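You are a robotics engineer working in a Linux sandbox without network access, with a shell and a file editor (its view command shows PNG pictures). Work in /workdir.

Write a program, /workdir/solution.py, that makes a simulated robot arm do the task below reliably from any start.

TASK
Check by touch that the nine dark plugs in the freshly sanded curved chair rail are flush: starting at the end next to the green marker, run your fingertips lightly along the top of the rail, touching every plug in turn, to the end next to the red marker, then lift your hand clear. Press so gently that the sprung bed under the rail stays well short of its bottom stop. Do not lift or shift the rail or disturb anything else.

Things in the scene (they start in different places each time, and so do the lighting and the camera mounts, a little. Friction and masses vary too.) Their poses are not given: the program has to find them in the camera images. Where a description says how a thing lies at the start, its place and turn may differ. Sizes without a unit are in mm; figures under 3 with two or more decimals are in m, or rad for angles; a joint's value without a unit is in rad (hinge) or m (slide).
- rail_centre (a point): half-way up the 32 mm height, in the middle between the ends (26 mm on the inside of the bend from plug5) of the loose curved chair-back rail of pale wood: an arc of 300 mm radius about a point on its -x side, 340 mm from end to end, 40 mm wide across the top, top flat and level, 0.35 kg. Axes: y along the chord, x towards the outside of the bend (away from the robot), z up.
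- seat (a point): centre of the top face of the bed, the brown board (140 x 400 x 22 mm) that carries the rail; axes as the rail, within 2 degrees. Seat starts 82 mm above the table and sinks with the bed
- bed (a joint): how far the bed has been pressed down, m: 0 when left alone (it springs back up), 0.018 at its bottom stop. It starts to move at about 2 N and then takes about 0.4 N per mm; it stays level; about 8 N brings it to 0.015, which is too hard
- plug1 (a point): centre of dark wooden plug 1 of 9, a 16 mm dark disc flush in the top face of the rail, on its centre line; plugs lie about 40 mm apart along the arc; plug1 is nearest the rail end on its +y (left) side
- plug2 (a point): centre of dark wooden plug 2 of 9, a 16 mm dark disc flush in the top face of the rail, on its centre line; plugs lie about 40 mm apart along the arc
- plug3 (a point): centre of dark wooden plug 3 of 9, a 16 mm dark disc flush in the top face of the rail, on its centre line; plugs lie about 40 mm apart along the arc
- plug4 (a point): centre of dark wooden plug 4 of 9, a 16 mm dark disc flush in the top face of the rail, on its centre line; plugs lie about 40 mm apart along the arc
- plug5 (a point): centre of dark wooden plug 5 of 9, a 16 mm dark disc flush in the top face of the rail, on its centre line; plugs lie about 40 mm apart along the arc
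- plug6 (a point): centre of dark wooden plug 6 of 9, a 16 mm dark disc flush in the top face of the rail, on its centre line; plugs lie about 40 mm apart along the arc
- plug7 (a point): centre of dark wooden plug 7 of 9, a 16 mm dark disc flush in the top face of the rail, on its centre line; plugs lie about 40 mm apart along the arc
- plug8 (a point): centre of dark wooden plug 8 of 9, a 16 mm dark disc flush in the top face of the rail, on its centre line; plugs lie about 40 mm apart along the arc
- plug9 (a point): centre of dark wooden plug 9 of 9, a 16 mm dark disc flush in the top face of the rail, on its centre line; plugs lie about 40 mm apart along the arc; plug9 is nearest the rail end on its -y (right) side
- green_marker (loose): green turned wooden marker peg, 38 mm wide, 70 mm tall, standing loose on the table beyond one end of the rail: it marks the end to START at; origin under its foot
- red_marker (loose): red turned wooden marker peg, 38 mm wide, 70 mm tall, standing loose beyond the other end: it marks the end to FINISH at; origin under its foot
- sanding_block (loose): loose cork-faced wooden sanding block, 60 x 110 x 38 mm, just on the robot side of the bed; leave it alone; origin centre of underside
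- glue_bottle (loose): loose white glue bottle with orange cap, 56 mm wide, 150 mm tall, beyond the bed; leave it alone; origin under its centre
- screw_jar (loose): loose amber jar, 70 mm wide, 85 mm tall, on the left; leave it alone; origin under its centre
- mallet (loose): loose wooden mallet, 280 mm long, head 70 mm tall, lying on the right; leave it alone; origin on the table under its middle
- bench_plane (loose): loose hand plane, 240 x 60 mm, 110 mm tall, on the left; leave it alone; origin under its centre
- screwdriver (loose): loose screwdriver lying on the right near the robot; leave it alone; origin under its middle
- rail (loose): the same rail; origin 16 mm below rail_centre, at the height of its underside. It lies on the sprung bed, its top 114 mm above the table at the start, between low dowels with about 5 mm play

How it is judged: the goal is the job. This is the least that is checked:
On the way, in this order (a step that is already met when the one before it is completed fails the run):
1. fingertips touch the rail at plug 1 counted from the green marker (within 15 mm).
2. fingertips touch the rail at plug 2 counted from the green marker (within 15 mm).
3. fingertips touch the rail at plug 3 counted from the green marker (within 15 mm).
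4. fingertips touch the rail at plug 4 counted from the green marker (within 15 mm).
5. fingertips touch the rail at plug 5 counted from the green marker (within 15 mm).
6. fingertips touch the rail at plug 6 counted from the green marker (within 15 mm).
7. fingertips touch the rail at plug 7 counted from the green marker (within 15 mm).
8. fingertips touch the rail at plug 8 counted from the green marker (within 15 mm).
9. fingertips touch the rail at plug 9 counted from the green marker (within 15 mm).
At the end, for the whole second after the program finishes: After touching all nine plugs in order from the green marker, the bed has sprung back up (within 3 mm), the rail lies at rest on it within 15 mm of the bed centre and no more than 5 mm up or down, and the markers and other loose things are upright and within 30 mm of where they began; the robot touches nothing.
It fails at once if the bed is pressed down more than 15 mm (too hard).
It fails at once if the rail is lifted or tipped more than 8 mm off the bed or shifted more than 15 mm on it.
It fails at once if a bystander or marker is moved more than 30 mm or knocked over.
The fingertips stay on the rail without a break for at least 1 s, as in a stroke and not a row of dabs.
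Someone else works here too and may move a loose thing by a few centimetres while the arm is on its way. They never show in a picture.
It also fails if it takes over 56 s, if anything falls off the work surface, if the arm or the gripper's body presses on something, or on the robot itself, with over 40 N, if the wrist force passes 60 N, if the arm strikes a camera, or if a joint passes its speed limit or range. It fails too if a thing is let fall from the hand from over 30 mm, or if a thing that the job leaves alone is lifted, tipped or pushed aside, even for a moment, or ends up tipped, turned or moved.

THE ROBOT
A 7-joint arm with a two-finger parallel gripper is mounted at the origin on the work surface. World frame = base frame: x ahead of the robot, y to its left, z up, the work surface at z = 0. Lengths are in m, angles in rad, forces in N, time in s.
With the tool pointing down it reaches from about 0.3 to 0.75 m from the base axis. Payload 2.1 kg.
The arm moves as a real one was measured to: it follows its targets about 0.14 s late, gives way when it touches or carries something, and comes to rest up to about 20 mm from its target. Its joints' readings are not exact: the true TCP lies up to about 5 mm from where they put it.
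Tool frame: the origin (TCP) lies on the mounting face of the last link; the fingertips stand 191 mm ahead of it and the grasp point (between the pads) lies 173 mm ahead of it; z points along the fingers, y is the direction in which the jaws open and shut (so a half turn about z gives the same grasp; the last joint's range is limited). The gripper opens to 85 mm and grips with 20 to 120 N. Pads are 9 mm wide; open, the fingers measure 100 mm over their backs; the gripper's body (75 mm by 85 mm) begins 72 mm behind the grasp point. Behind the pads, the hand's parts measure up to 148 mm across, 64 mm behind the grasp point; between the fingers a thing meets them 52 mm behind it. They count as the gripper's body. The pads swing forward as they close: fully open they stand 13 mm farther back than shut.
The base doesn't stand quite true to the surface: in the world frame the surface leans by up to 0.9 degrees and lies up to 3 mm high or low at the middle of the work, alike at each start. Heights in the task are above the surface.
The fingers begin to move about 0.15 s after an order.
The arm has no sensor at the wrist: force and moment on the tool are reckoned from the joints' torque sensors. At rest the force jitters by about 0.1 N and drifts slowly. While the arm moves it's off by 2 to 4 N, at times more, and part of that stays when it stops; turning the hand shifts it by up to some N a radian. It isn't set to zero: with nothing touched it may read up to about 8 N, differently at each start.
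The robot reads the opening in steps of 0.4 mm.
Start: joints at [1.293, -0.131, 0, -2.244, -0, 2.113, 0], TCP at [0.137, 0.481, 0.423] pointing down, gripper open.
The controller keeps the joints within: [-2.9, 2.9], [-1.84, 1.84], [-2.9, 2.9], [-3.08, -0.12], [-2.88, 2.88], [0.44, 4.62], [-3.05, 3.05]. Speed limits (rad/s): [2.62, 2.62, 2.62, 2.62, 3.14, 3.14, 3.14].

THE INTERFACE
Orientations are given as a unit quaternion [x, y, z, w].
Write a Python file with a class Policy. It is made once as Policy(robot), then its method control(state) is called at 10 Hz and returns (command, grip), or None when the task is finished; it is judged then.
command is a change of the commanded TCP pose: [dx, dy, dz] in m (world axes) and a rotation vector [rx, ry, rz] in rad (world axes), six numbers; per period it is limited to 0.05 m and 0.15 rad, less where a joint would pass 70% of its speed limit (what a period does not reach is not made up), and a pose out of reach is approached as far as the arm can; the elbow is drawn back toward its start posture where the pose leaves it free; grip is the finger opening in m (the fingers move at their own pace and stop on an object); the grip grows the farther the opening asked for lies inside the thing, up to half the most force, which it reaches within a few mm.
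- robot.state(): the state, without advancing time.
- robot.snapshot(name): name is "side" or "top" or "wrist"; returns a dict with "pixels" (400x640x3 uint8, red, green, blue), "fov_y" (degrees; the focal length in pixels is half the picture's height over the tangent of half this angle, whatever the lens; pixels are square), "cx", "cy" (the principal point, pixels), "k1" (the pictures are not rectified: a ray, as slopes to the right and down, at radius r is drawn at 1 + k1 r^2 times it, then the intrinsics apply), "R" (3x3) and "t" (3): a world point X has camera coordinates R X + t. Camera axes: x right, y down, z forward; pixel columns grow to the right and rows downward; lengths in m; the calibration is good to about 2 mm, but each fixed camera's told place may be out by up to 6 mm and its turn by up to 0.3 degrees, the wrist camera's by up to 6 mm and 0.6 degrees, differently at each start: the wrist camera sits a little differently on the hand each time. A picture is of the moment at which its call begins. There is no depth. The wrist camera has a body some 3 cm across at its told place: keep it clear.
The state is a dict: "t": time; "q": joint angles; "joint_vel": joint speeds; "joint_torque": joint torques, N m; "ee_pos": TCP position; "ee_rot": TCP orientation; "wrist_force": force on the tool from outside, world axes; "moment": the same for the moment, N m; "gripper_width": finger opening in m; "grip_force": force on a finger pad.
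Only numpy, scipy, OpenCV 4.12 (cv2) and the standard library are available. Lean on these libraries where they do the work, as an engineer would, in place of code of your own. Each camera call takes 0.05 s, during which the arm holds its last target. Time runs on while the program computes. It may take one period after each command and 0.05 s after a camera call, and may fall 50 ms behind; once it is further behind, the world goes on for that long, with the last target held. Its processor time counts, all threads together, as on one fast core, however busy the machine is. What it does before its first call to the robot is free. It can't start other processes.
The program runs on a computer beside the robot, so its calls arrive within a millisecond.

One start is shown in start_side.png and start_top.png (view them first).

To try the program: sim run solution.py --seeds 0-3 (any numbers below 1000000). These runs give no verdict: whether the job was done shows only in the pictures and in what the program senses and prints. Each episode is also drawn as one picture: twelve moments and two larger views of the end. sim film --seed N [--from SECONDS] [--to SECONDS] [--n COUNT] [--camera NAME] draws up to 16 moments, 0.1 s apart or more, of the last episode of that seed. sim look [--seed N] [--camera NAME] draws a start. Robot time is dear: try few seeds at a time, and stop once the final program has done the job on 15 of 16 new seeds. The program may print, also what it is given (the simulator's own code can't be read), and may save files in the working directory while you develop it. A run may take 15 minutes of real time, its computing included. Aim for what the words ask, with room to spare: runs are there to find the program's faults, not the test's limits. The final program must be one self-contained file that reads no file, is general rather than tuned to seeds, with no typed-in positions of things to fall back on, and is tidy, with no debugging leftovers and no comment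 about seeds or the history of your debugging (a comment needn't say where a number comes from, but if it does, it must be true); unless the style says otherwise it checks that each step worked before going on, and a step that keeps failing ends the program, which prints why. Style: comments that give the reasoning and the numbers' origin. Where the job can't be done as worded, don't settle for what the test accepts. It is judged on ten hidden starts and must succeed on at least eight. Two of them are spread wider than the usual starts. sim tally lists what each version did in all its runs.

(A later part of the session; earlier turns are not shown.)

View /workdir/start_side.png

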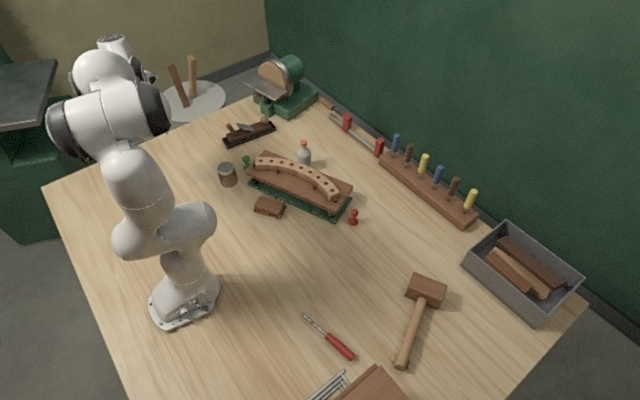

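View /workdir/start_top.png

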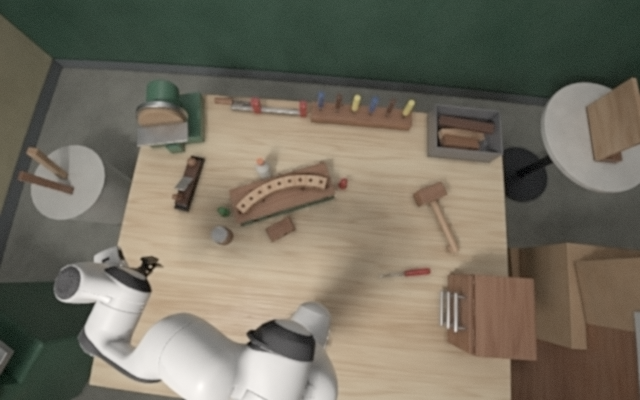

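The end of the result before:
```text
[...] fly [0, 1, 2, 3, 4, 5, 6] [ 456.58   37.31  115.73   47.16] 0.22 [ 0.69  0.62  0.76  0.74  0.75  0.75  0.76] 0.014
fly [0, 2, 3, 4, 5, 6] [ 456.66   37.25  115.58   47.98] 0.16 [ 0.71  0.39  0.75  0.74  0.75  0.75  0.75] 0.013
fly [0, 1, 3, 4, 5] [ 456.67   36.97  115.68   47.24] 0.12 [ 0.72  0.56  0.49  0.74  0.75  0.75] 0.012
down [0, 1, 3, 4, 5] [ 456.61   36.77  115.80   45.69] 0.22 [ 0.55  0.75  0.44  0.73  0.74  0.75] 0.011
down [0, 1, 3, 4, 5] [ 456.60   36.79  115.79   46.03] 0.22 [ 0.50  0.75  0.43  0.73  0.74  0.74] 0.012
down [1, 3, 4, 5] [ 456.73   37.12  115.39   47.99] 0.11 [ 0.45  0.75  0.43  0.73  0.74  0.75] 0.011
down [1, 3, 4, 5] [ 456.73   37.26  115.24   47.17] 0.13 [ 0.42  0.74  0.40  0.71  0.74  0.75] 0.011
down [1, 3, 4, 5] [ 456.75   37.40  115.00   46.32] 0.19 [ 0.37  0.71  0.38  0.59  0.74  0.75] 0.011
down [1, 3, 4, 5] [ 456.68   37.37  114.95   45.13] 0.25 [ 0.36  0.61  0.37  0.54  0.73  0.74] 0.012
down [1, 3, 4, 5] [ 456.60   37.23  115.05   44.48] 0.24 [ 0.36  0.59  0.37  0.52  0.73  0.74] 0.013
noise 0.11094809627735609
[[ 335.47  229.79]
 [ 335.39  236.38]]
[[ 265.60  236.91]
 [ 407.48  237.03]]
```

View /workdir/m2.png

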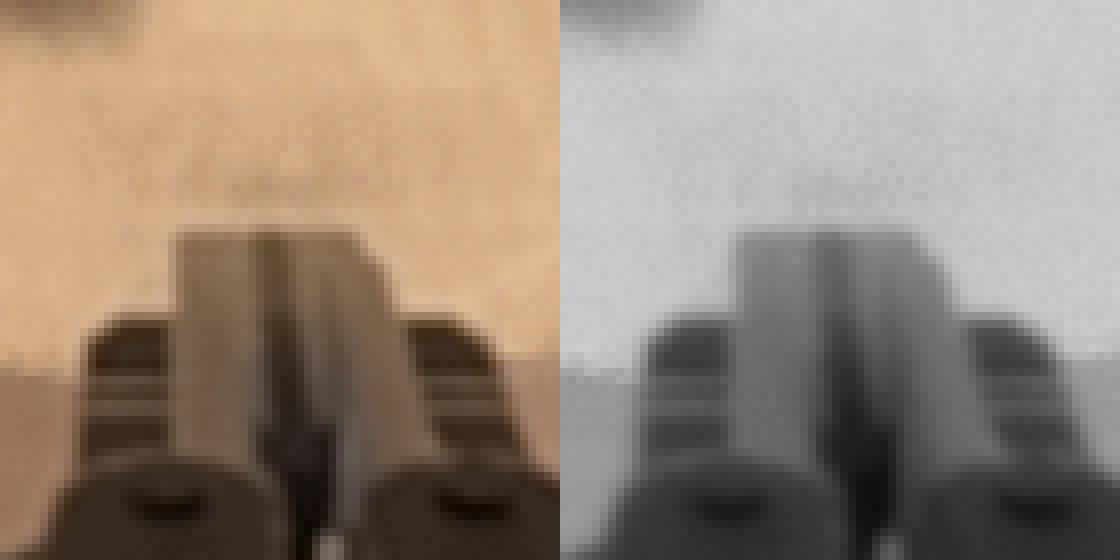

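```bash
cd /workdir; cat > solution.py <<'E'
"""Stroke the nine plugs of a curved rail on a sprung bed, from the green marker to the red.

The wrist force is 2 to 4 N off while the arm moves, as much as the whole touch should
weigh, so it serves only as a guard. The bed is the better gauge: it sinks 1 mm per 0.4 N,
and the wrist camera reads the rail's height to a fraction of a mm from the plug pattern.

  1. Find the rail with the fixed cameras, then again from above with the wrist camera.
  2. Rehearse the stroke backwards in the air, noting the unloaded rail's height all along.
     The postures are nearly those of the stroke, so the table's lean and the errors of the
     joints and of the camera mount cancel when the sink is reckoned from these heights.
  3. Come down on the first plug until the bed is seen to sink, and stroke at a steady sink.
  4. Lift off, and check that the bed came back and that the rail stayed put.

Units are m, rad, s and N. "s" is arc length along the rail from plug5, positive to its +y.
"""
from collections import deque

import cv2
import numpy as np
from scipy.optimize import least_squares
from scipy.spatial.transform import Rotation, Slerp

# Geometry, from the task description unless noted.
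RAIL_TOP = 0.114
RAIL_RADIUS = 0.300
PLUG_RADIUS = 0.008
PLUG_S = 0.04055 * np.arange(-4, 5)  # "about 40 mm", refined by a fit to wrist pictures
TIP = np.array([0.0, 0.0, 0.191])    # shut fingertips in the tool frame
PAD_WIDTH = 0.009
TIPS_LENGTH = 0.0145                 # over both shut fingertips, measured in wrist pictures
UP = np.array([0.0, 0.0, 1.0])
SHUT = 0.0

# Fingertip heights above the rail.
SURVEY_HEIGHT = 0.100  # whole rail in view, and 64 mm over the tallest thing (the bottle)
HOVER_HEIGHT = 0.022   # over twice the camera's 6 mm error plus the 4 mm seen in tracking

# Sink of the bed: 2 N starts it, then it takes 0.4 N per mm; 15 mm is too hard.
SINK_STROKE = 0.0035   # 3.4 N: light, yet the arm's stick-slip does not lift the fingers off
SINK_LANDED = 0.0015   # well clear of the scatter of the height reading (about 0.2 mm)
SINK_TOUCHING = 0.0007
SINK_ABORT = 0.010
FORCE_ABORT = 10.0     # above the stroke's 3.4 N plus the force reading's error
FEEL_DEPTH = 0.014     # camera error (6 mm), SINK_LANDED and the arm's lag, with some spare

# The speeds bring the job to about 40 s of the 56 allowed.
HOVER_SPEED = 0.050
LANDING_SPEED = 0.005  # the arm runs on for some 0.4 s once contact is there to see: 2 mm
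STROKE_SPEED = 0.020
EASE_LENGTH = 0.015    # the speed along the rail tapers over this length at either end
OVERRUN = 0.004        # past the end plugs' centres; the fingertips stay wholly on the rail
LAST_SURVEY = 20.0     # a later survey would leave too little time for the rest
DEADLINE = 52.0        # leaves time to lift the hand

ARM_LAG = 0.14         # given
# The arm stops short of its target, so a PI loop closes on the measured pose. The gains
# are moderate because a command takes about two periods to show in that pose.
GAIN_P = np.array([0.3, 0.3, 0.4, 0.2, 0.2, 0.0])
GAIN_I = np.array([2.3, 2.3, 2.8, 2.0, 2.0, 1.5])  # per second


class StepFailed(Exception):
    """A step did not work; the message says why."""


class Rail:
    """Rail pose: the place of plug5, then yaw, and the tilts about world x and y."""

    def __init__(self, pose):
        self.pose = np.array(pose, float)
        self.rot = Rotation.from_euler("zxy", self.pose[3:])

    def point(self, s):
        """Point(s) on the centre line of the top face."""
        a = np.asarray(s) / RAIL_RADIUS
        local = RAIL_RADIUS * np.stack([np.cos(a) - 1, np.sin(a), 0 * a], -1)
        return self.pose[:3] + self.rot.apply(local)

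    def along(self, point):
        """Arc length at which the centre line passes nearest to a point."""
        x, y, _ = self.rot.inv().apply(point - self.pose[:3])
        return RAIL_RADIUS * np.arctan2(y, x + RAIL_RADIUS)

    def hand(self, s):
        """Fingers down, jaws along the tangent, camera inside the bend.

        The rail then curves away from the fingers in the picture, so they hide few plugs.
        """
        return Rotation.from_euler("xz", [np.pi, self.pose[3] + s / RAIL_RADIUS])


class Picture:
    """A snapshot together with its camera model."""

    def __init__(self, shot):
        self.rgb = np.ascontiguousarray(shot["pixels"])
        self.focal = self.rgb.shape[0] / 2 / np.tan(np.radians(shot["fov_y"]) / 2)
        self.centre = np.array([shot["cx"], shot["cy"]])
        self.k1, self.R, self.t = shot["k1"], np.array(shot["R"]), np.array(shot["t"])
        # High on pale wood. Taking off half the blue halves white glare on the plugs.
        self.wood = (self.rgb[..., 0] - 0.5 * self.rgb[..., 2]).clip(0).astype(np.float32)

    def project(self, points):
        cam = points @ self.R.T + self.t
        slope = cam[..., :2] / np.maximum(cam[..., 2:], 1e-3)
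        stretch = 1 + self.k1 * (slope ** 2).sum(-1, keepdims=True)
        return self.centre + self.focal * slope * stretch

    def sample(self, image, grid):
        """One of this picture's images, redrawn on a grid of world points."""
        return cv2.remap(image, self.project(grid).astype(np.float32), None, cv2.INTER_LINEAR)


def level_grid(xs, ys, z):
    x, y = np.meshgrid(xs, ys)
    return np.stack([x, y, np.full_like(x, z)], -1)


def search_rail(picture):
    """Look for nine dark spots on the arc, anywhere in reach. Returns (spots matched, rail)."""
    cell = 0.003  # about one pixel of the fixed cameras
    grid = level_grid(np.arange(0.2, 0.9, cell), np.arange(-0.6, 0.6, cell), RAIL_TOP)
    # Logarithms make the contrast independent of the lighting.
    shade = np.log(cv2.GaussianBlur(picture.sample(picture.wood, grid), None, 0.7) + 10)
    # A plug is darker than all of a ring half-way between its rim and the rail's edge. The
    # response is capped at about 30% contrast, so a spot counts as one however black it is.
    ring = abs(np.hypot(*np.mgrid[-5:6, -5:6]) - 0.014 / cell) < 0.5
    spots = np.clip((cv2.erode(shade, ring.astype(np.uint8)) - shade) / 0.3, 0, 1)
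    spots = cv2.GaussianBlur(cv2.dilate(spots, np.ones((3, 3))), None, 1)
    rows, cols = spots.shape
    pad = int(PLUG_S[-1] / cell) + 1
    spots = np.pad(spots, pad)
    matches = []
    for yaw in np.radians(np.arange(-75, 76, 1.5)):  # the bend points away from the robot
        offsets = np.rint(Rail([0, 0, 0, yaw, 0, 0]).point(PLUG_S) / cell).astype(int) + pad
        votes = sum(spots[v:v + rows, u:u + cols] for u, v, _ in offsets)
        _, score, _, (u, v) = cv2.minMaxLoc(votes)
        matches.append((score, Rail([*grid[v, u], yaw, 0, 0])))
    return max(matches, key=lambda match: match[0])


def find_plugs(picture, rail):
    """Locate the plugs within 8 mm of where `rail` has them. Returns (their s, their pixels).

    The directions of the edges round the rim are matched, which shadow and glare change little.
    """
    cell, half_patch, half_rim = 0.0005, 40, 22
    axis = cell * np.arange(-half_patch, half_patch + 1)
    patch = level_grid(axis, axis, 0.0)
    play = half_patch - half_rim
    outside = np.linalg.norm(patch[play:-play, play:-play], axis=-1) > PLUG_RADIUS
    rim = np.dstack(np.gradient(cv2.GaussianBlur(outside.astype(np.float32), None, 1.5)))
    rim /= np.linalg.norm(rim, axis=-1).sum()
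    size = np.array(picture.wood.shape[::-1])
    found, pixels = [], []
    for s, centre in zip(PLUG_S, rail.point(PLUG_S)):
        if np.any(abs(picture.project(centre) - size / 2) > size / 2 - 18):
            continue  # cut by the border: a near plug is some 14 pixels in radius
        wood = cv2.GaussianBlur(picture.sample(picture.wood, centre + patch), None, 1)
        edges = np.dstack(np.gradient(wood))
        edges /= np.linalg.norm(edges, axis=-1, keepdims=True) + 0.02 * wood.mean() + 0.3
        match = cv2.matchTemplate(edges, rim, cv2.TM_CCORR)
        _, score, _, (u, v) = cv2.minMaxLoc(match[1:-1, 1:-1])
        if score < 0.58:  # whole plugs were seen to score about 0.75, half-hidden ones 0.4
            continue
        peak = match[v:v + 3, u:u + 3]
        vertex = [(a - c) / (2 * min(a - 2 * b + c, -1e-9)) for a, b, c in (peak[1], peak[:, 1])]
        shift = cell * (np.array([u, v]) + 1 - play + vertex)
        found.append(s)
        pixels.append(picture.project(centre + [*shift, 0]))
    return np.array(found), np.array(pixels)


def fit_rail(picture, guess, whole=False):
    """Refine a rail pose on the plugs in a wrist picture; None if they don't bear it out.

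    A `whole` fit wants both end plugs, which rules out counting one plug off. Only it frees
    the tilts: the few plugs seen from close by are too nearly in line to tell them.
    """
    found, pixels = find_plugs(picture, guess)
    if len(found) < (7 if whole else 3) or whole and not np.isin(PLUG_S[[0, -1]], found).all():
        return None
    free = 6 if whole else 4

    def rail_of(values):
        return Rail([*values, *guess.pose[free:]])

    # Plugs are located to about 0.1 pixel; a partly hidden one is worse, and is discounted.
    fit = least_squares(lambda v: (picture.project(rail_of(v).point(found)) - pixels).ravel(),
                        guess.pose[:free], loss="soft_l1", f_scale=0.2, x_scale="jac", ftol=1e-4)
    return rail_of(fit.x) if np.median(abs(fit.fun)) < 0.6 else None


def find_green_end(pictures, rail):
    """+1 if green stands beyond the rail's +y end and red beyond the other, -1 if swapped."""
    cell = 0.002
    # Beyond the bed's end (0.2 from its middle), at the height of the markers' heads, with
    # room for a marker that somebody has moved.
    window = level_grid(np.arange(-0.11, 0.06, cell), np.arange(0.205, 0.32, cell), 0.05 - RAIL_TOP)
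    green, red = {}, {}
    for end in (1, -1):
        grid = rail.pose[:3] + (window * [1, end, 1]) @ rail.rot.as_matrix().T
        views = np.vstack([picture.sample(picture.rgb, grid) for picture in pictures])
        hue, saturation, value = cv2.split(cv2.cvtColor(views, cv2.COLOR_RGB2HSV))
        area = ((saturation > 80) & (value > 35)) * cell ** 2 / len(pictures)
        # Hue runs to 180. The bands leave out the orange woods and the bed's blue-green base.
        green[end] = area[(hue > 45) & (hue < 72)].sum()
        red[end] = area[(hue < 5) | (hue > 170)].sum()
    support = {end: min(green[end], red[-end]) for end in (1, -1)}
    end = max(support, key=support.get)
    if support[end] < max(1e-4, 2 * support[-end]):  # 1 cm2 is a tenth of a marker from above
        raise StepFailed("cannot tell the green marker's end from the red one's")
    return end


def find_fingertips(pictures, tcp, rot):
    """The fingertips' place in the tool frame, as the wrist camera would have it.

    The camera's mounting error shifts fingertips and plugs alike, so steering this point
    onto a plug cancels it. The pictures are of the fingers passing over the rail; `tcp` and
    `rot` go with the last of them.
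    """
    camera = pictures[-1]
    edge = tcp + rot.apply(TIP - [PAD_WIDTH / 2, 0, 0])  # the edge that faces the camera
    expected = camera.project(edge)
    pixel_size = (camera.R @ edge + camera.t)[2] / camera.focal
    # The outline: a dark block that ends upwards, with a border of pale wood round it.
    border = 5
    outline = np.ones((2 * border, round(TIPS_LENGTH / pixel_size) + 2 * border), np.float32)
    outline[border:, border:-border] = 0
    size = np.array(outline.shape[::-1])
    play = round(0.010 / pixel_size)  # 6 mm and 0.6 degrees of mount, 2 mm of calibration
    left, top = corner = np.rint(expected - size / 2).astype(int) - play
    right, bottom = corner + size + 2 * play
    # Plugs fill the background 40% of the time at most, so this percentile shows bare wood.
    still = np.percentile([p.wood[top:bottom, left:right] for p in pictures], 65, axis=0)
    match = cv2.matchTemplate(still.astype(np.float32), outline, cv2.TM_CCOEFF_NORMED)
    _, score, _, place = cv2.minMaxLoc(match)
    if score < 0.6:
        raise StepFailed("the wrist camera cannot make out the fingertips")
    shift = pixel_size * (corner + place + (size - 1) / 2 - expected)
    # Slide back along the line of sight to the fingertips' true height.
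    shift = rot.inv().apply(camera.R.T @ [*shift, 0])
    sight = rot.inv().apply(edge + camera.R.T @ camera.t)
    return TIP + shift - sight * shift[2] / sight[2]


class Arm:
    """Steers the fingertips to wanted poses."""

    def __init__(self, state):
        self.tip_offset = TIP
        self.time = state["t"]
        self.forces = deque(maxlen=5)
        self.sense(state)
        self.command = (self.tcp, self.rot)
        self.goals = deque([(self.time, self.tcp, self.rot)], maxlen=6)
        self.integral = np.zeros(6)

    def sense(self, state):
        self.period = np.clip(state["t"] - self.time, 0.1, 0.15)  # a picture adds 0.05 s
        self.time = state["t"]
        self.tcp = np.array(state["ee_pos"])
        self.rot = Rotation.from_quat(state["ee_rot"])
        self.forces.append(state["wrist_force"][2])

    @property
    def tip(self):
        return self.tcp + self.rot.apply(self.tip_offset)

    @property
    def goal(self):
        _, tcp, rot = self.goals[-1]
        return tcp + rot.apply(self.tip_offset), rot

    def step(self, tip, rot):
        """One period's command towards a fingertip pose."""
        # The error is taken against the goal that is due by now, so lag is not integrated.
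        errors = [[*(p + r.apply(self.tip_offset) - self.tip), *(r * self.rot.inv()).as_rotvec()]
                  for _, p, r in self.goals]
        times = [goal[0] for goal in self.goals]
        due = self.time - self.period - ARM_LAG
        error = np.array([np.interp(due, times, axis) for axis in np.transpose(errors)])
        self.goals.append((self.time, tip - rot.apply(self.tip_offset), rot))
        limit = np.repeat([0.035, 0.1], 3)  # the arm rests up to about 20 mm from its target
        self.integral = np.clip(self.integral + GAIN_I * self.period * error, -limit, limit)
        trim = self.integral + GAIN_P * error
        new_rot = Rotation.from_rotvec(trim[3:]) * rot
        new_tcp = tip + trim[:3] - new_rot.apply(self.tip_offset)
        old_tcp, old_rot = self.command
        self.command = (new_tcp, new_rot)
        return np.r_[new_tcp - old_tcp, (new_rot * old_rot.inv()).as_rotvec()], SHUT

    def move(self, tip, rot):
        """Move in a straight line with a soft start and stop."""
        start, start_rot = self.goal
        # Peaks below 0.4 m/s and 0.8 rad/s stay within what one period may command.
        duration = 1.0 + max(np.linalg.norm(tip - start) / 0.25,
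                             (rot * start_rot.inv()).magnitude() / 0.5)
        turn = Slerp([0, 1], Rotation.concatenate([start_rot, rot]))
        for phase in np.linspace(0, np.pi, round(duration / 0.1) + 1)[1:]:
            share = (1 - np.cos(phase)) / 2
            yield self.step(start + share * (tip - start), turn(share))

    def reach(self, tip, rot):
        """Move, then wait up to 2 s for the fingertips to be within 3 mm."""
        yield from self.move(tip, rot)
        for waited in range(20):
            yield self.step(tip, rot)
            if waited >= 2 and np.linalg.norm(self.tip - tip) < 0.003:
                return
        raise StepFailed(f"the fingertips cannot reach {np.round(tip, 3)}")


class Policy:
    """The job is a generator that yields one command per period."""

    def __init__(self, robot):
        self.robot = robot
        self.arm = Arm(robot.state())
        self.rail = None         # latest pose seen
        self.misses = 0          # wrist pictures in a row without a fit
        self.rest_height = None  # height of the unloaded rail as a function of s
        self.rest_force = None   # vertical force read with nothing touched
        self.job = self.run()

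    def control(self, state):
        self.arm.sense(state)
        return next(self.job, None)

    def run(self):
        try:
            start, rail_before = yield from self.prepare()
            yield from self.land(start)
            trace = yield from self.stroke(start, -start)
            yield from self.lift_off(-start, rail_before)
            self.check_stroke(trace)
        except StepFailed as failure:
            print(f"FAILED: {failure}")
        tip, rot = self.arm.goal
        yield from self.arm.move(np.r_[tip[:2], max(tip[2], RAIL_TOP + SURVEY_HEIGHT)], rot)

    def look(self, camera):
        return Picture(self.robot.snapshot(camera))

    def track(self, picture):
        """Update the rail's pose from a wrist picture; False if this picture gave none."""
        rail = fit_rail(picture, self.rail)
        self.misses = 0 if rail else self.misses + 1
        if self.misses > 8:  # over a second
            raise StepFailed("lost sight of the plugs")
        self.rail = rail or self.rail
        return rail is not None

    def sink(self):
        """How far the bed is down, going by the rail's latest pose."""
        s = self.rail.along(self.arm.tip)
        return self.rest_height(s) - self.rail.point(s)[2]

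    def feel(self):
        """Measure the sink afresh (None if the picture fails), watching the limits."""
        sink = self.sink() if self.track(self.look("wrist")) else None
        if sink is not None and sink > SINK_ABORT:
            raise StepFailed(f"the bed sank {1000 * sink:.1f} mm")
        if np.median(self.arm.forces) - self.rest_force > FORCE_ABORT:
            raise StepFailed("the fingertips met too much force")
        if self.arm.time > DEADLINE:
            raise StepFailed("out of time")
        return sink

    def advance(self, s, start, end, speed):
        """The next period's s on the way from start to end."""
        ease = np.sqrt(np.clip(min(abs(s - start), abs(end - s)) / EASE_LENGTH, 0.1, 1))
        stride = speed * ease * self.arm.period
        return end if abs(end - s) <= stride else s + np.copysign(stride, end - s)

    def prepare(self):
        """Survey and rehearse, afresh if that fails: somebody may have moved things.

        Returns the s at which to start and the untouched rail as seen from the finish.
        """
        for sidestep in (0.0, 0.025, -0.025):  # another viewpoint moves any glare
            try:
                start = yield from self.survey(sidestep)
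                return start, (yield from self.rehearse(-start, start))
            except StepFailed as failure:
                print(f"Attempt failed: {failure}")
                if self.arm.time > LAST_SURVEY:
                    break
        raise StepFailed("could not measure the rail, so it was not touched")

    def survey(self, sidestep):
        """Find the rail and the markers. Returns the s at which the stroke starts."""
        fixed = [self.look("top"), self.look("side")]
        score, rail = max(map(search_rail, fixed), key=lambda match: match[0])
        if score > 5:  # the rail was seen to score over 8, clutter about 2
            self.rail = rail
        elif self.rail is None:  # on a second attempt the arm may hide it
            raise StepFailed("the fixed cameras do not show the rail")
        yield from self.arm.reach(self.rail.point(sidestep) + SURVEY_HEIGHT * UP, self.rail.hand(0))
        picture = self.look("wrist")
        score, rail = search_rail(picture)
        if score > 5:
            self.rail = rail
        rail = fit_rail(picture, self.rail, whole=True)
        if rail is None:
            raise StepFailed("the wrist camera does not show the whole row of plugs")
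        self.rail = rail
        return find_green_end([*fixed, picture], rail) * (PLUG_S[-1] + OVERRUN)

    def rehearse(self, start, end):
        """Pass over the rail without touching. Returns the rail as first seen on the way."""
        arm = self.arm
        yield from arm.reach(self.rail.point(start) + HOVER_HEIGHT * UP, self.rail.hand(start))
        s, pictures, rails, readings = start, [], [], []
        while True:
            pictures.append(self.look("wrist"))
            if self.track(pictures[-1]):
                here = self.rail.along(arm.tip)
                rails.append(self.rail)
                readings.append((here, self.rail.point(here)[2], arm.forces[-1]))
            if s == end:
                break
            s = self.advance(s, start, end, HOVER_SPEED)
            yield arm.step(self.rail.point(s) + HOVER_HEIGHT * UP, self.rail.hand(s))
        places, heights, forces = np.transpose(readings)
        self.rest_height = np.polynomial.Polynomial.fit(places, heights, 3)
        self.rest_force = np.median(forces)
        if np.std(heights - self.rest_height(places)) > SINK_TOUCHING:
            raise StepFailed("the rail's height reads too unsteadily to gauge a light touch")
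        arm.tip_offset = find_fingertips(pictures, arm.tcp, arm.rot)
        return rails[0]

    def land(self, s):
        """Come down at s until the bed is seen to give."""
        height = HOVER_HEIGHT
        while height > -FEEL_DEPTH:
            place = np.r_[self.rail.point(s)[:2], self.rest_height(s) + height]
            yield self.arm.step(place, self.rail.hand(s))
            sink = self.feel()
            if sink is not None:  # never go down blind
                if sink > SINK_LANDED and height < HOVER_HEIGHT / 2:
                    return
                height -= LANDING_SPEED * self.arm.period
        raise StepFailed("the bed did not give where the rail should be")

    def stroke(self, start, end):
        """Slide along the rail at a steady sink. Returns rows of (s, sideways miss, sink)."""
        arm = self.arm
        # Fingertip height, over rest_height, at which the bed would just be fully up. It takes
        # up the camera's height error; should contact fade it drops, and the fingers follow.
        level = arm.tip[2] - self.rail.point(start)[2]
        s, trace = start, []
        dwell = 4  # periods at the end, for the lagging arm to arrive
        while dwell:
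            place = np.r_[self.rail.point(s)[:2], self.rest_height(s) + level - SINK_STROKE]
            yield arm.step(place, self.rail.hand(s))
            sink = self.feel()
            if sink is not None:
                here = self.rail.along(arm.tip)
                offset = arm.tip - self.rail.point(here)
                level += 0.2 * (offset[2] - level)  # smoothed over some five pictures
                trace.append((here, np.linalg.norm(offset[:2]), sink))
                if abs(level) > FEEL_DEPTH:
                    raise StepFailed("the fingertips came off the rail")
                if sink < SINK_TOUCHING:
                    continue  # wait for the touch, so that no plug is passed in the air
            if s == end:
                dwell -= 1
            s = self.advance(s, start, end, STROKE_SPEED)
        return np.array(trace)

    def lift_off(self, s, rail_before):
        """Rise to where the rehearsal began and compare the rail with how it lay then."""
        place = np.r_[self.rail.point(s)[:2], self.rest_height(s) + HOVER_HEIGHT]
        yield from self.arm.reach(place, self.rail.hand(s))
        while not self.track(self.look("wrist")):
            yield self.arm.step(*self.arm.goal)
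        shift = np.linalg.norm((self.rail.point(0) - rail_before.point(0))[:2])
        print(f"Afterwards: bed {1000 * self.sink():.1f} mm down, rail moved {1000 * shift:.1f} mm")
        if abs(self.sink()) > 0.003 or shift > 0.015:  # the task's limits
            raise StepFailed("the rail does not lie as it did")

    @staticmethod
    def check_stroke(trace):
        """Confirm that the middle of the fingertips came onto every plug with the bed down."""
        places, sideways, sinks = trace.T
        touching = sinks >= SINK_TOUCHING
        distances = np.hypot(PLUG_S[:, None] - places, sideways)
        misses = distances.min(axis=1, where=touching, initial=np.inf)
        print(f"Stroke: bed {1000 * sinks.min():.1f} to {1000 * sinks.max():.1f} mm down, "
              f"every plug's centre passed within {1000 * misses.max():.1f} mm")
        if misses.max() > PLUG_RADIUS:
            raise StepFailed(f"only {np.sum(misses <= PLUG_RADIUS)} plugs were surely touched")
        print("DONE: all nine plugs touched, from green to red")
E
cat > hook.py <<'E'

import pickle
_P=Policy
class Policy(_P):
    def __init__(s,r):
        super().__init__(r);s.L=[];s.I=[];s.n=0
    def look(s,c):
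        sh=s.robot.snapshot(c);s.n+=1
        if s.n<4 or s.n%6==0:s.I.append((s.arm.time,c,sh))
        return Picture(sh)
    def control(s,st):
        c=super().control(st);a=s.arm
        s.L.append(dict(st,tip=a.tip,goal=a.goal[0],pose=s.rail.pose,miss=s.misses,s=s.rail.along(a.tip),off=a.tip-s.rail.point(s.rail.along(a.tip)),sink=s.sink() if s.rest_height else 0,I=a.integral))
        if c is None:
            k='%.0f_%.0f'%tuple(s.L[0]['pose'][:2]*1e3);print(k,a.tip_offset*1e3);pickle.dump((s.L,s.I),open(f'/workdir/d/r_{k}.pkl','wb'))
        return c
E
cat > show.py <<'E'
import pickle,sys,numpy as np,cv2
np.set_printoptions(precision=1,suppress=True,linewidth=200,sign=' ',floatmode='fixed')
L,I=pickle.load(open(sys.argv[1],'rb'))
for l in L[40::int(sys.argv[2])]:print('%.2f s %.0f sink %.1f'%(l['t'],l['s']*1e3,l['sink']*1e3),l['miss'],'off',l['off']*1e3,'pose',l['pose'][:4]*1e3,'F',l['wrist_force'])
J=[I[int(i)][2]['pixels'][...,::-1] for i in np.linspace(2,len(I)-1,6)]
cv2.imwrite('m.png',np.vstack([np.hstack(J[i:i+2]) for i in(0,2,4)]))
E
sed 's/^    end = max(support.*/&; print({k:round(v*1e4,1) for k,v in green.items()},{k:round(v*1e4,1) for k,v in red.items()})/; s/^    if score < 0.6:/    print("tips",score)\n&/' solution.py | cat - hook.py > dev.py
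python3 -c "
from dev import *
import glob
for f in sorted(glob.glob('d/s_*')):
  o=pickle.load(open(f,'rb'));P=[Picture(o[n]) for n in('top','side')];r=[search_rail(p) for p in P];print([(a,b.pose[:4].round(3)) for a,b in r]);print(find_green_end(P,r[0][1]))
L,P=pickle.load(open('d/rec.pkl','rb'));p=Picture(P[2][2]);r=fit_rail(p,search_rail(p)[1],True);print(r.pose,find_green_end([p],r))
F=[x for x in P if x[0]=='fly'];st=F[-1][1];print(find_fingertips([Picture(x[2]) for x in F],st['ee_pos'],Rotation.from_quat(st['ee_rot'])))
import time;t=time.process_time();Z=[]
for x in P[3:]:
  n=fit_rail(Picture(x[2]),r);r=n or r;Z.append(r.pose[2]*1e3 if n else 0)
print(np.round(Z,1),(time.process_time()-t)/len(Z))
"
```

```text
[(7.44819450378418, array([ 0.53 , -0.036,  0.114, -0.34 ])), (8.50479793548584, array([ 0.533, -0.033,  0.114, -0.34 ]))]
{1: np.float64(0.0), -1: np.float64(4.1)} {1: np.float64(0.7), -1: np.float64(0.0)}
Traceback (most recent call last):
  File "<string>", line 5, in <module>
    o=pickle.load(open(f,'rb'));P=[Picture(o[n]) for n in('top','side')];r=[search_rail(p) for p in P];print([(a,b.pose[:4].round(3)) for a,b in r]);print(find_green_end(P,r[0][1]))
                                                                                                                                                           ~~~~~~~~~~~~~~^^^^^^^^^^^
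  File "/workdir/dev.py", line 212, in find_green_end
    raise StepFailed("cannot tell the green marker's end from the red one's")
dev.StepFailed: cannot tell the green marker's end from the red one's
```

```bash
cd /workdir; python3 -c "
from dev import *
import glob
np.set_printoptions(linewidth=200)
w=level_grid(np.arange(-0.11, 0.06, .002), np.arange(0.205, 0.32, .002), 0.05 - RAIL_TOP);M=[]
for f in sorted(glob.glob('d/s_*')):
  o=pickle.load(open(f,'rb'));P=[Picture(o[n]) for n in('top','side')];r=search_rail(P[0])[1]
  V=np.hstack([p.sample(p.rgb,r.pose[:3]+(w*[1,e,1])@r.rot.as_matrix().T) for e in(1,-1) for p in P])
  R,G,B=cv2.split(cv2.GaussianBlur(V.astype(np.float32),None,1)+5)
  m=np.dstack([0*R,(G>1.25*R)&(G>1.25*B),(R>1.6*G)&(G-B<.25*(R-G))]).astype(np.uint8)*255
  M.append(np.hstack([V[...,::-1],m]))
cv2.imwrite('m.png',cv2.resize(np.vstack(M),None,fx=2,fy=2))
"
```

View /workdir/m.png

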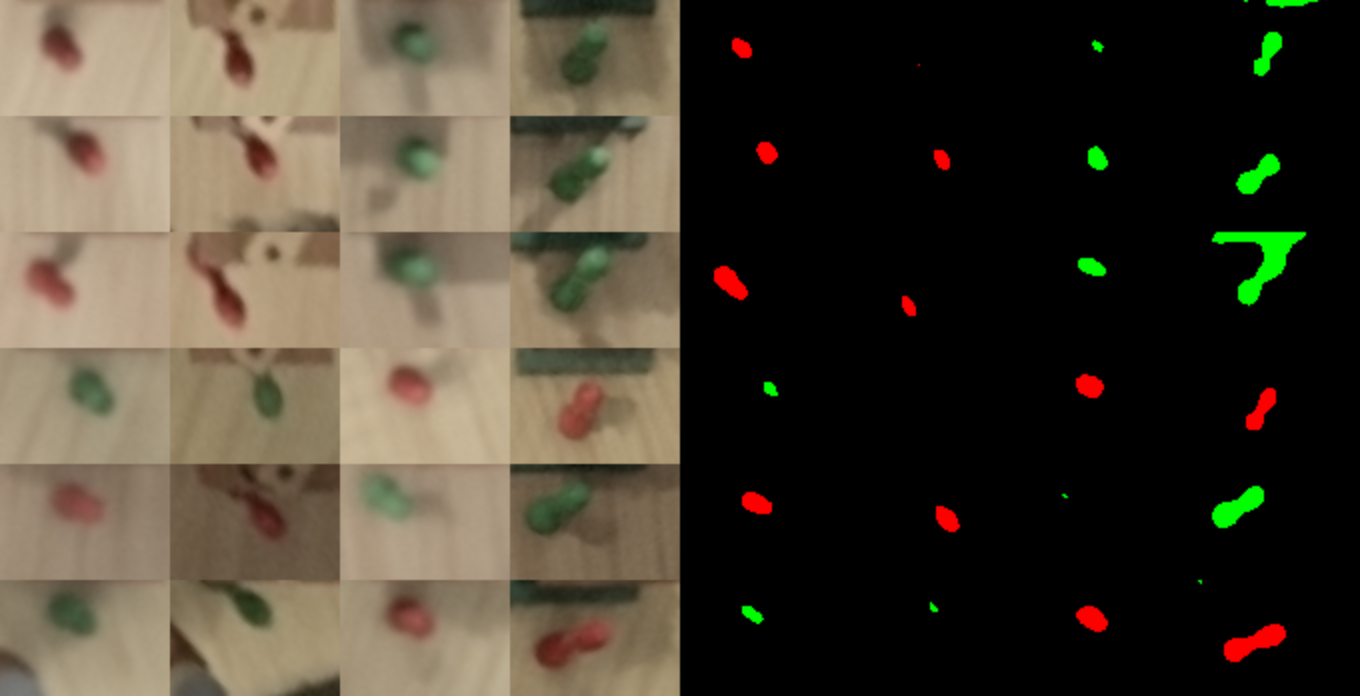

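```bash
cd /workdir; python3 - <<'E'
s=open('solution.py').read()
a=s.index('    green, red = {}, {}');b=s.index('    support = {')
s=s[:a]+'''    green, red = {}, {}  # areas, averaged over the pictures
    for end in (1, -1):
        grid = rail.pose[:3] + (window * [1, end, 1]) @ rail.rot.as_matrix().T
        views = np.log([picture.sample(picture.rgb, grid) + 5.0 for picture in pictures])
        # Red/green and green/blue ratios, relative to the table's to take out the light's tint.
        ratios = -np.diff(views, axis=-1)
        ratios -= np.median(ratios, axis=(1, 2), keepdims=True)
        redder, yellower = np.moveaxis(ratios, -1, 0)
        area = cell ** 2 / len(pictures)
        green[end] = area * np.sum(redder < -0.3)
        red[end] = area * np.sum((redder > 0.35) & (yellower < 0.3 * redder))  # not brown
    # Both markers must agree, since the bed's base is greenish too.
'''+s[b:]
open('solution.py','w').write(s)
E
cat > mk.sh <<'E'
sed 's/^    end = max(support.*/&; print("g",[round(float(v)*1e4,1) for v in green.values()],"r",[round(float(v)*1e4,1) for v in red.values()])/; s/^    if score < 0.6:/    print("tips",score)\n&/' solution.py | cat - hook.py > dev.py
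E
sh mk.sh; python3 -c "
from dev import *
import glob
for f in sorted(glob.glob('d/s_*')):
  o=pickle.load(open(f,'rb'));P=[Picture(o[n]) for n in('top','side')];r=[search_rail(p) for p in P];print([(a,b.pose[:4].round(3)) for a,b in r]);print(find_green_end(P,r[0][1]))
L,P=pickle.load(open('d/rec.pkl','rb'));p=Picture(P[2][2]);r=fit_rail(p,search_rail(p)[1],True);print(r.pose,find_green_end([p],r))
F=[x for x in P if x[0]=='fly'];st=F[-1][1];print(find_fingertips([Picture(x[2]) for x in F],st['ee_pos'],Rotation.from_quat(st['ee_rot'])))
import time;t=time.process_time();Z=[]
for x in P[3:]:
  n=fit_rail(Picture(x[2]),r);r=n or r;Z.append(r.pose[2]*1e3 if n else 0)
print(np.round(Z,1),(time.process_time()-t)/len(Z))
"
```

```text
[(7.44819450378418, array([ 0.53 , -0.036,  0.114, -0.34 ])), (8.50479793548584, array([ 0.533, -0.033,  0.114, -0.34 ]))]
g [0.0, 8.1] r [3.5, 0.0]
-1
[(6.839141368865967, array([0.455, 0.039, 0.114, 0.052])), (7.823235988616943, array([0.455, 0.036, 0.114, 0.052]))]
g [0.0, 7.9] r [5.0, 0.0]
-1
[(7.019533157348633, array([ 0.677,  0.045,  0.114, -0.183])), (8.514057159423828, array([ 0.677,  0.051,  0.114, -0.183]))]
g [0.0, 18.1] r [6.4, 0.0]
-1
[(5.979026794433594, array([ 0.536, -0.072,  0.114, -0.34 ])), (8.181368827819824, array([ 0.533, -0.078,  0.114, -0.34 ]))]
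g [1.2, 0.0] r [0.0, 9.7]
1
[(6.105213165283203, array([ 0.683, -0.135,  0.114, -0.105])), (8.49980640411377, array([ 0.689, -0.129,  0.114, -0.105]))]
g [0.0, 9.6] r [6.3, 0.0]
-1
[(6.8231964111328125, array([0.578, 0.147, 0.114, 0.34 ])), (8.173532485961914, array([0.584, 0.135, 0.114, 0.367]))]
g [2.2, 1.4] r [0.0, 13.4]
1
g [0.0, 13.0] r [9.1, 0.0]
[ 0.45710878  0.03880493  0.11423572  0.05005053  0.0008444  -0.01186486] -1
tips 0.9077528119087219
[0.00251937 0.0012487  0.191     ]
[115.2 115.3 115.2 115.2 115.  115.  115.  115.  115.  114.9 114.9 114.9
 114.9 114.8 114.8 114.8 114.8 114.7 114.7 114.7 114.7 114.6 114.6 114.5
 114.5 114.5 114.5 114.5 114.5 114.4 114.4 114.4 114.3 114.3 114.3 114.3
 114.2 114.2 114.1 114.1 114.2 114.1 114.1 114.  114.  114.  114.  114.
 113.9 113.9 114.  113.9 113.9 114.  113.9 113.8 113.8 113.8 113.8 113.8
 113.5 113.8 113.9 113.8 113.6 113.5 113.5 113.5 113.5 113.5 113.4 113.4
 113.3 113.3 113.2 113.2 113.2 113.2 113.1 113.3 113.3 113.4 113.5] 0.012286685554216867
```

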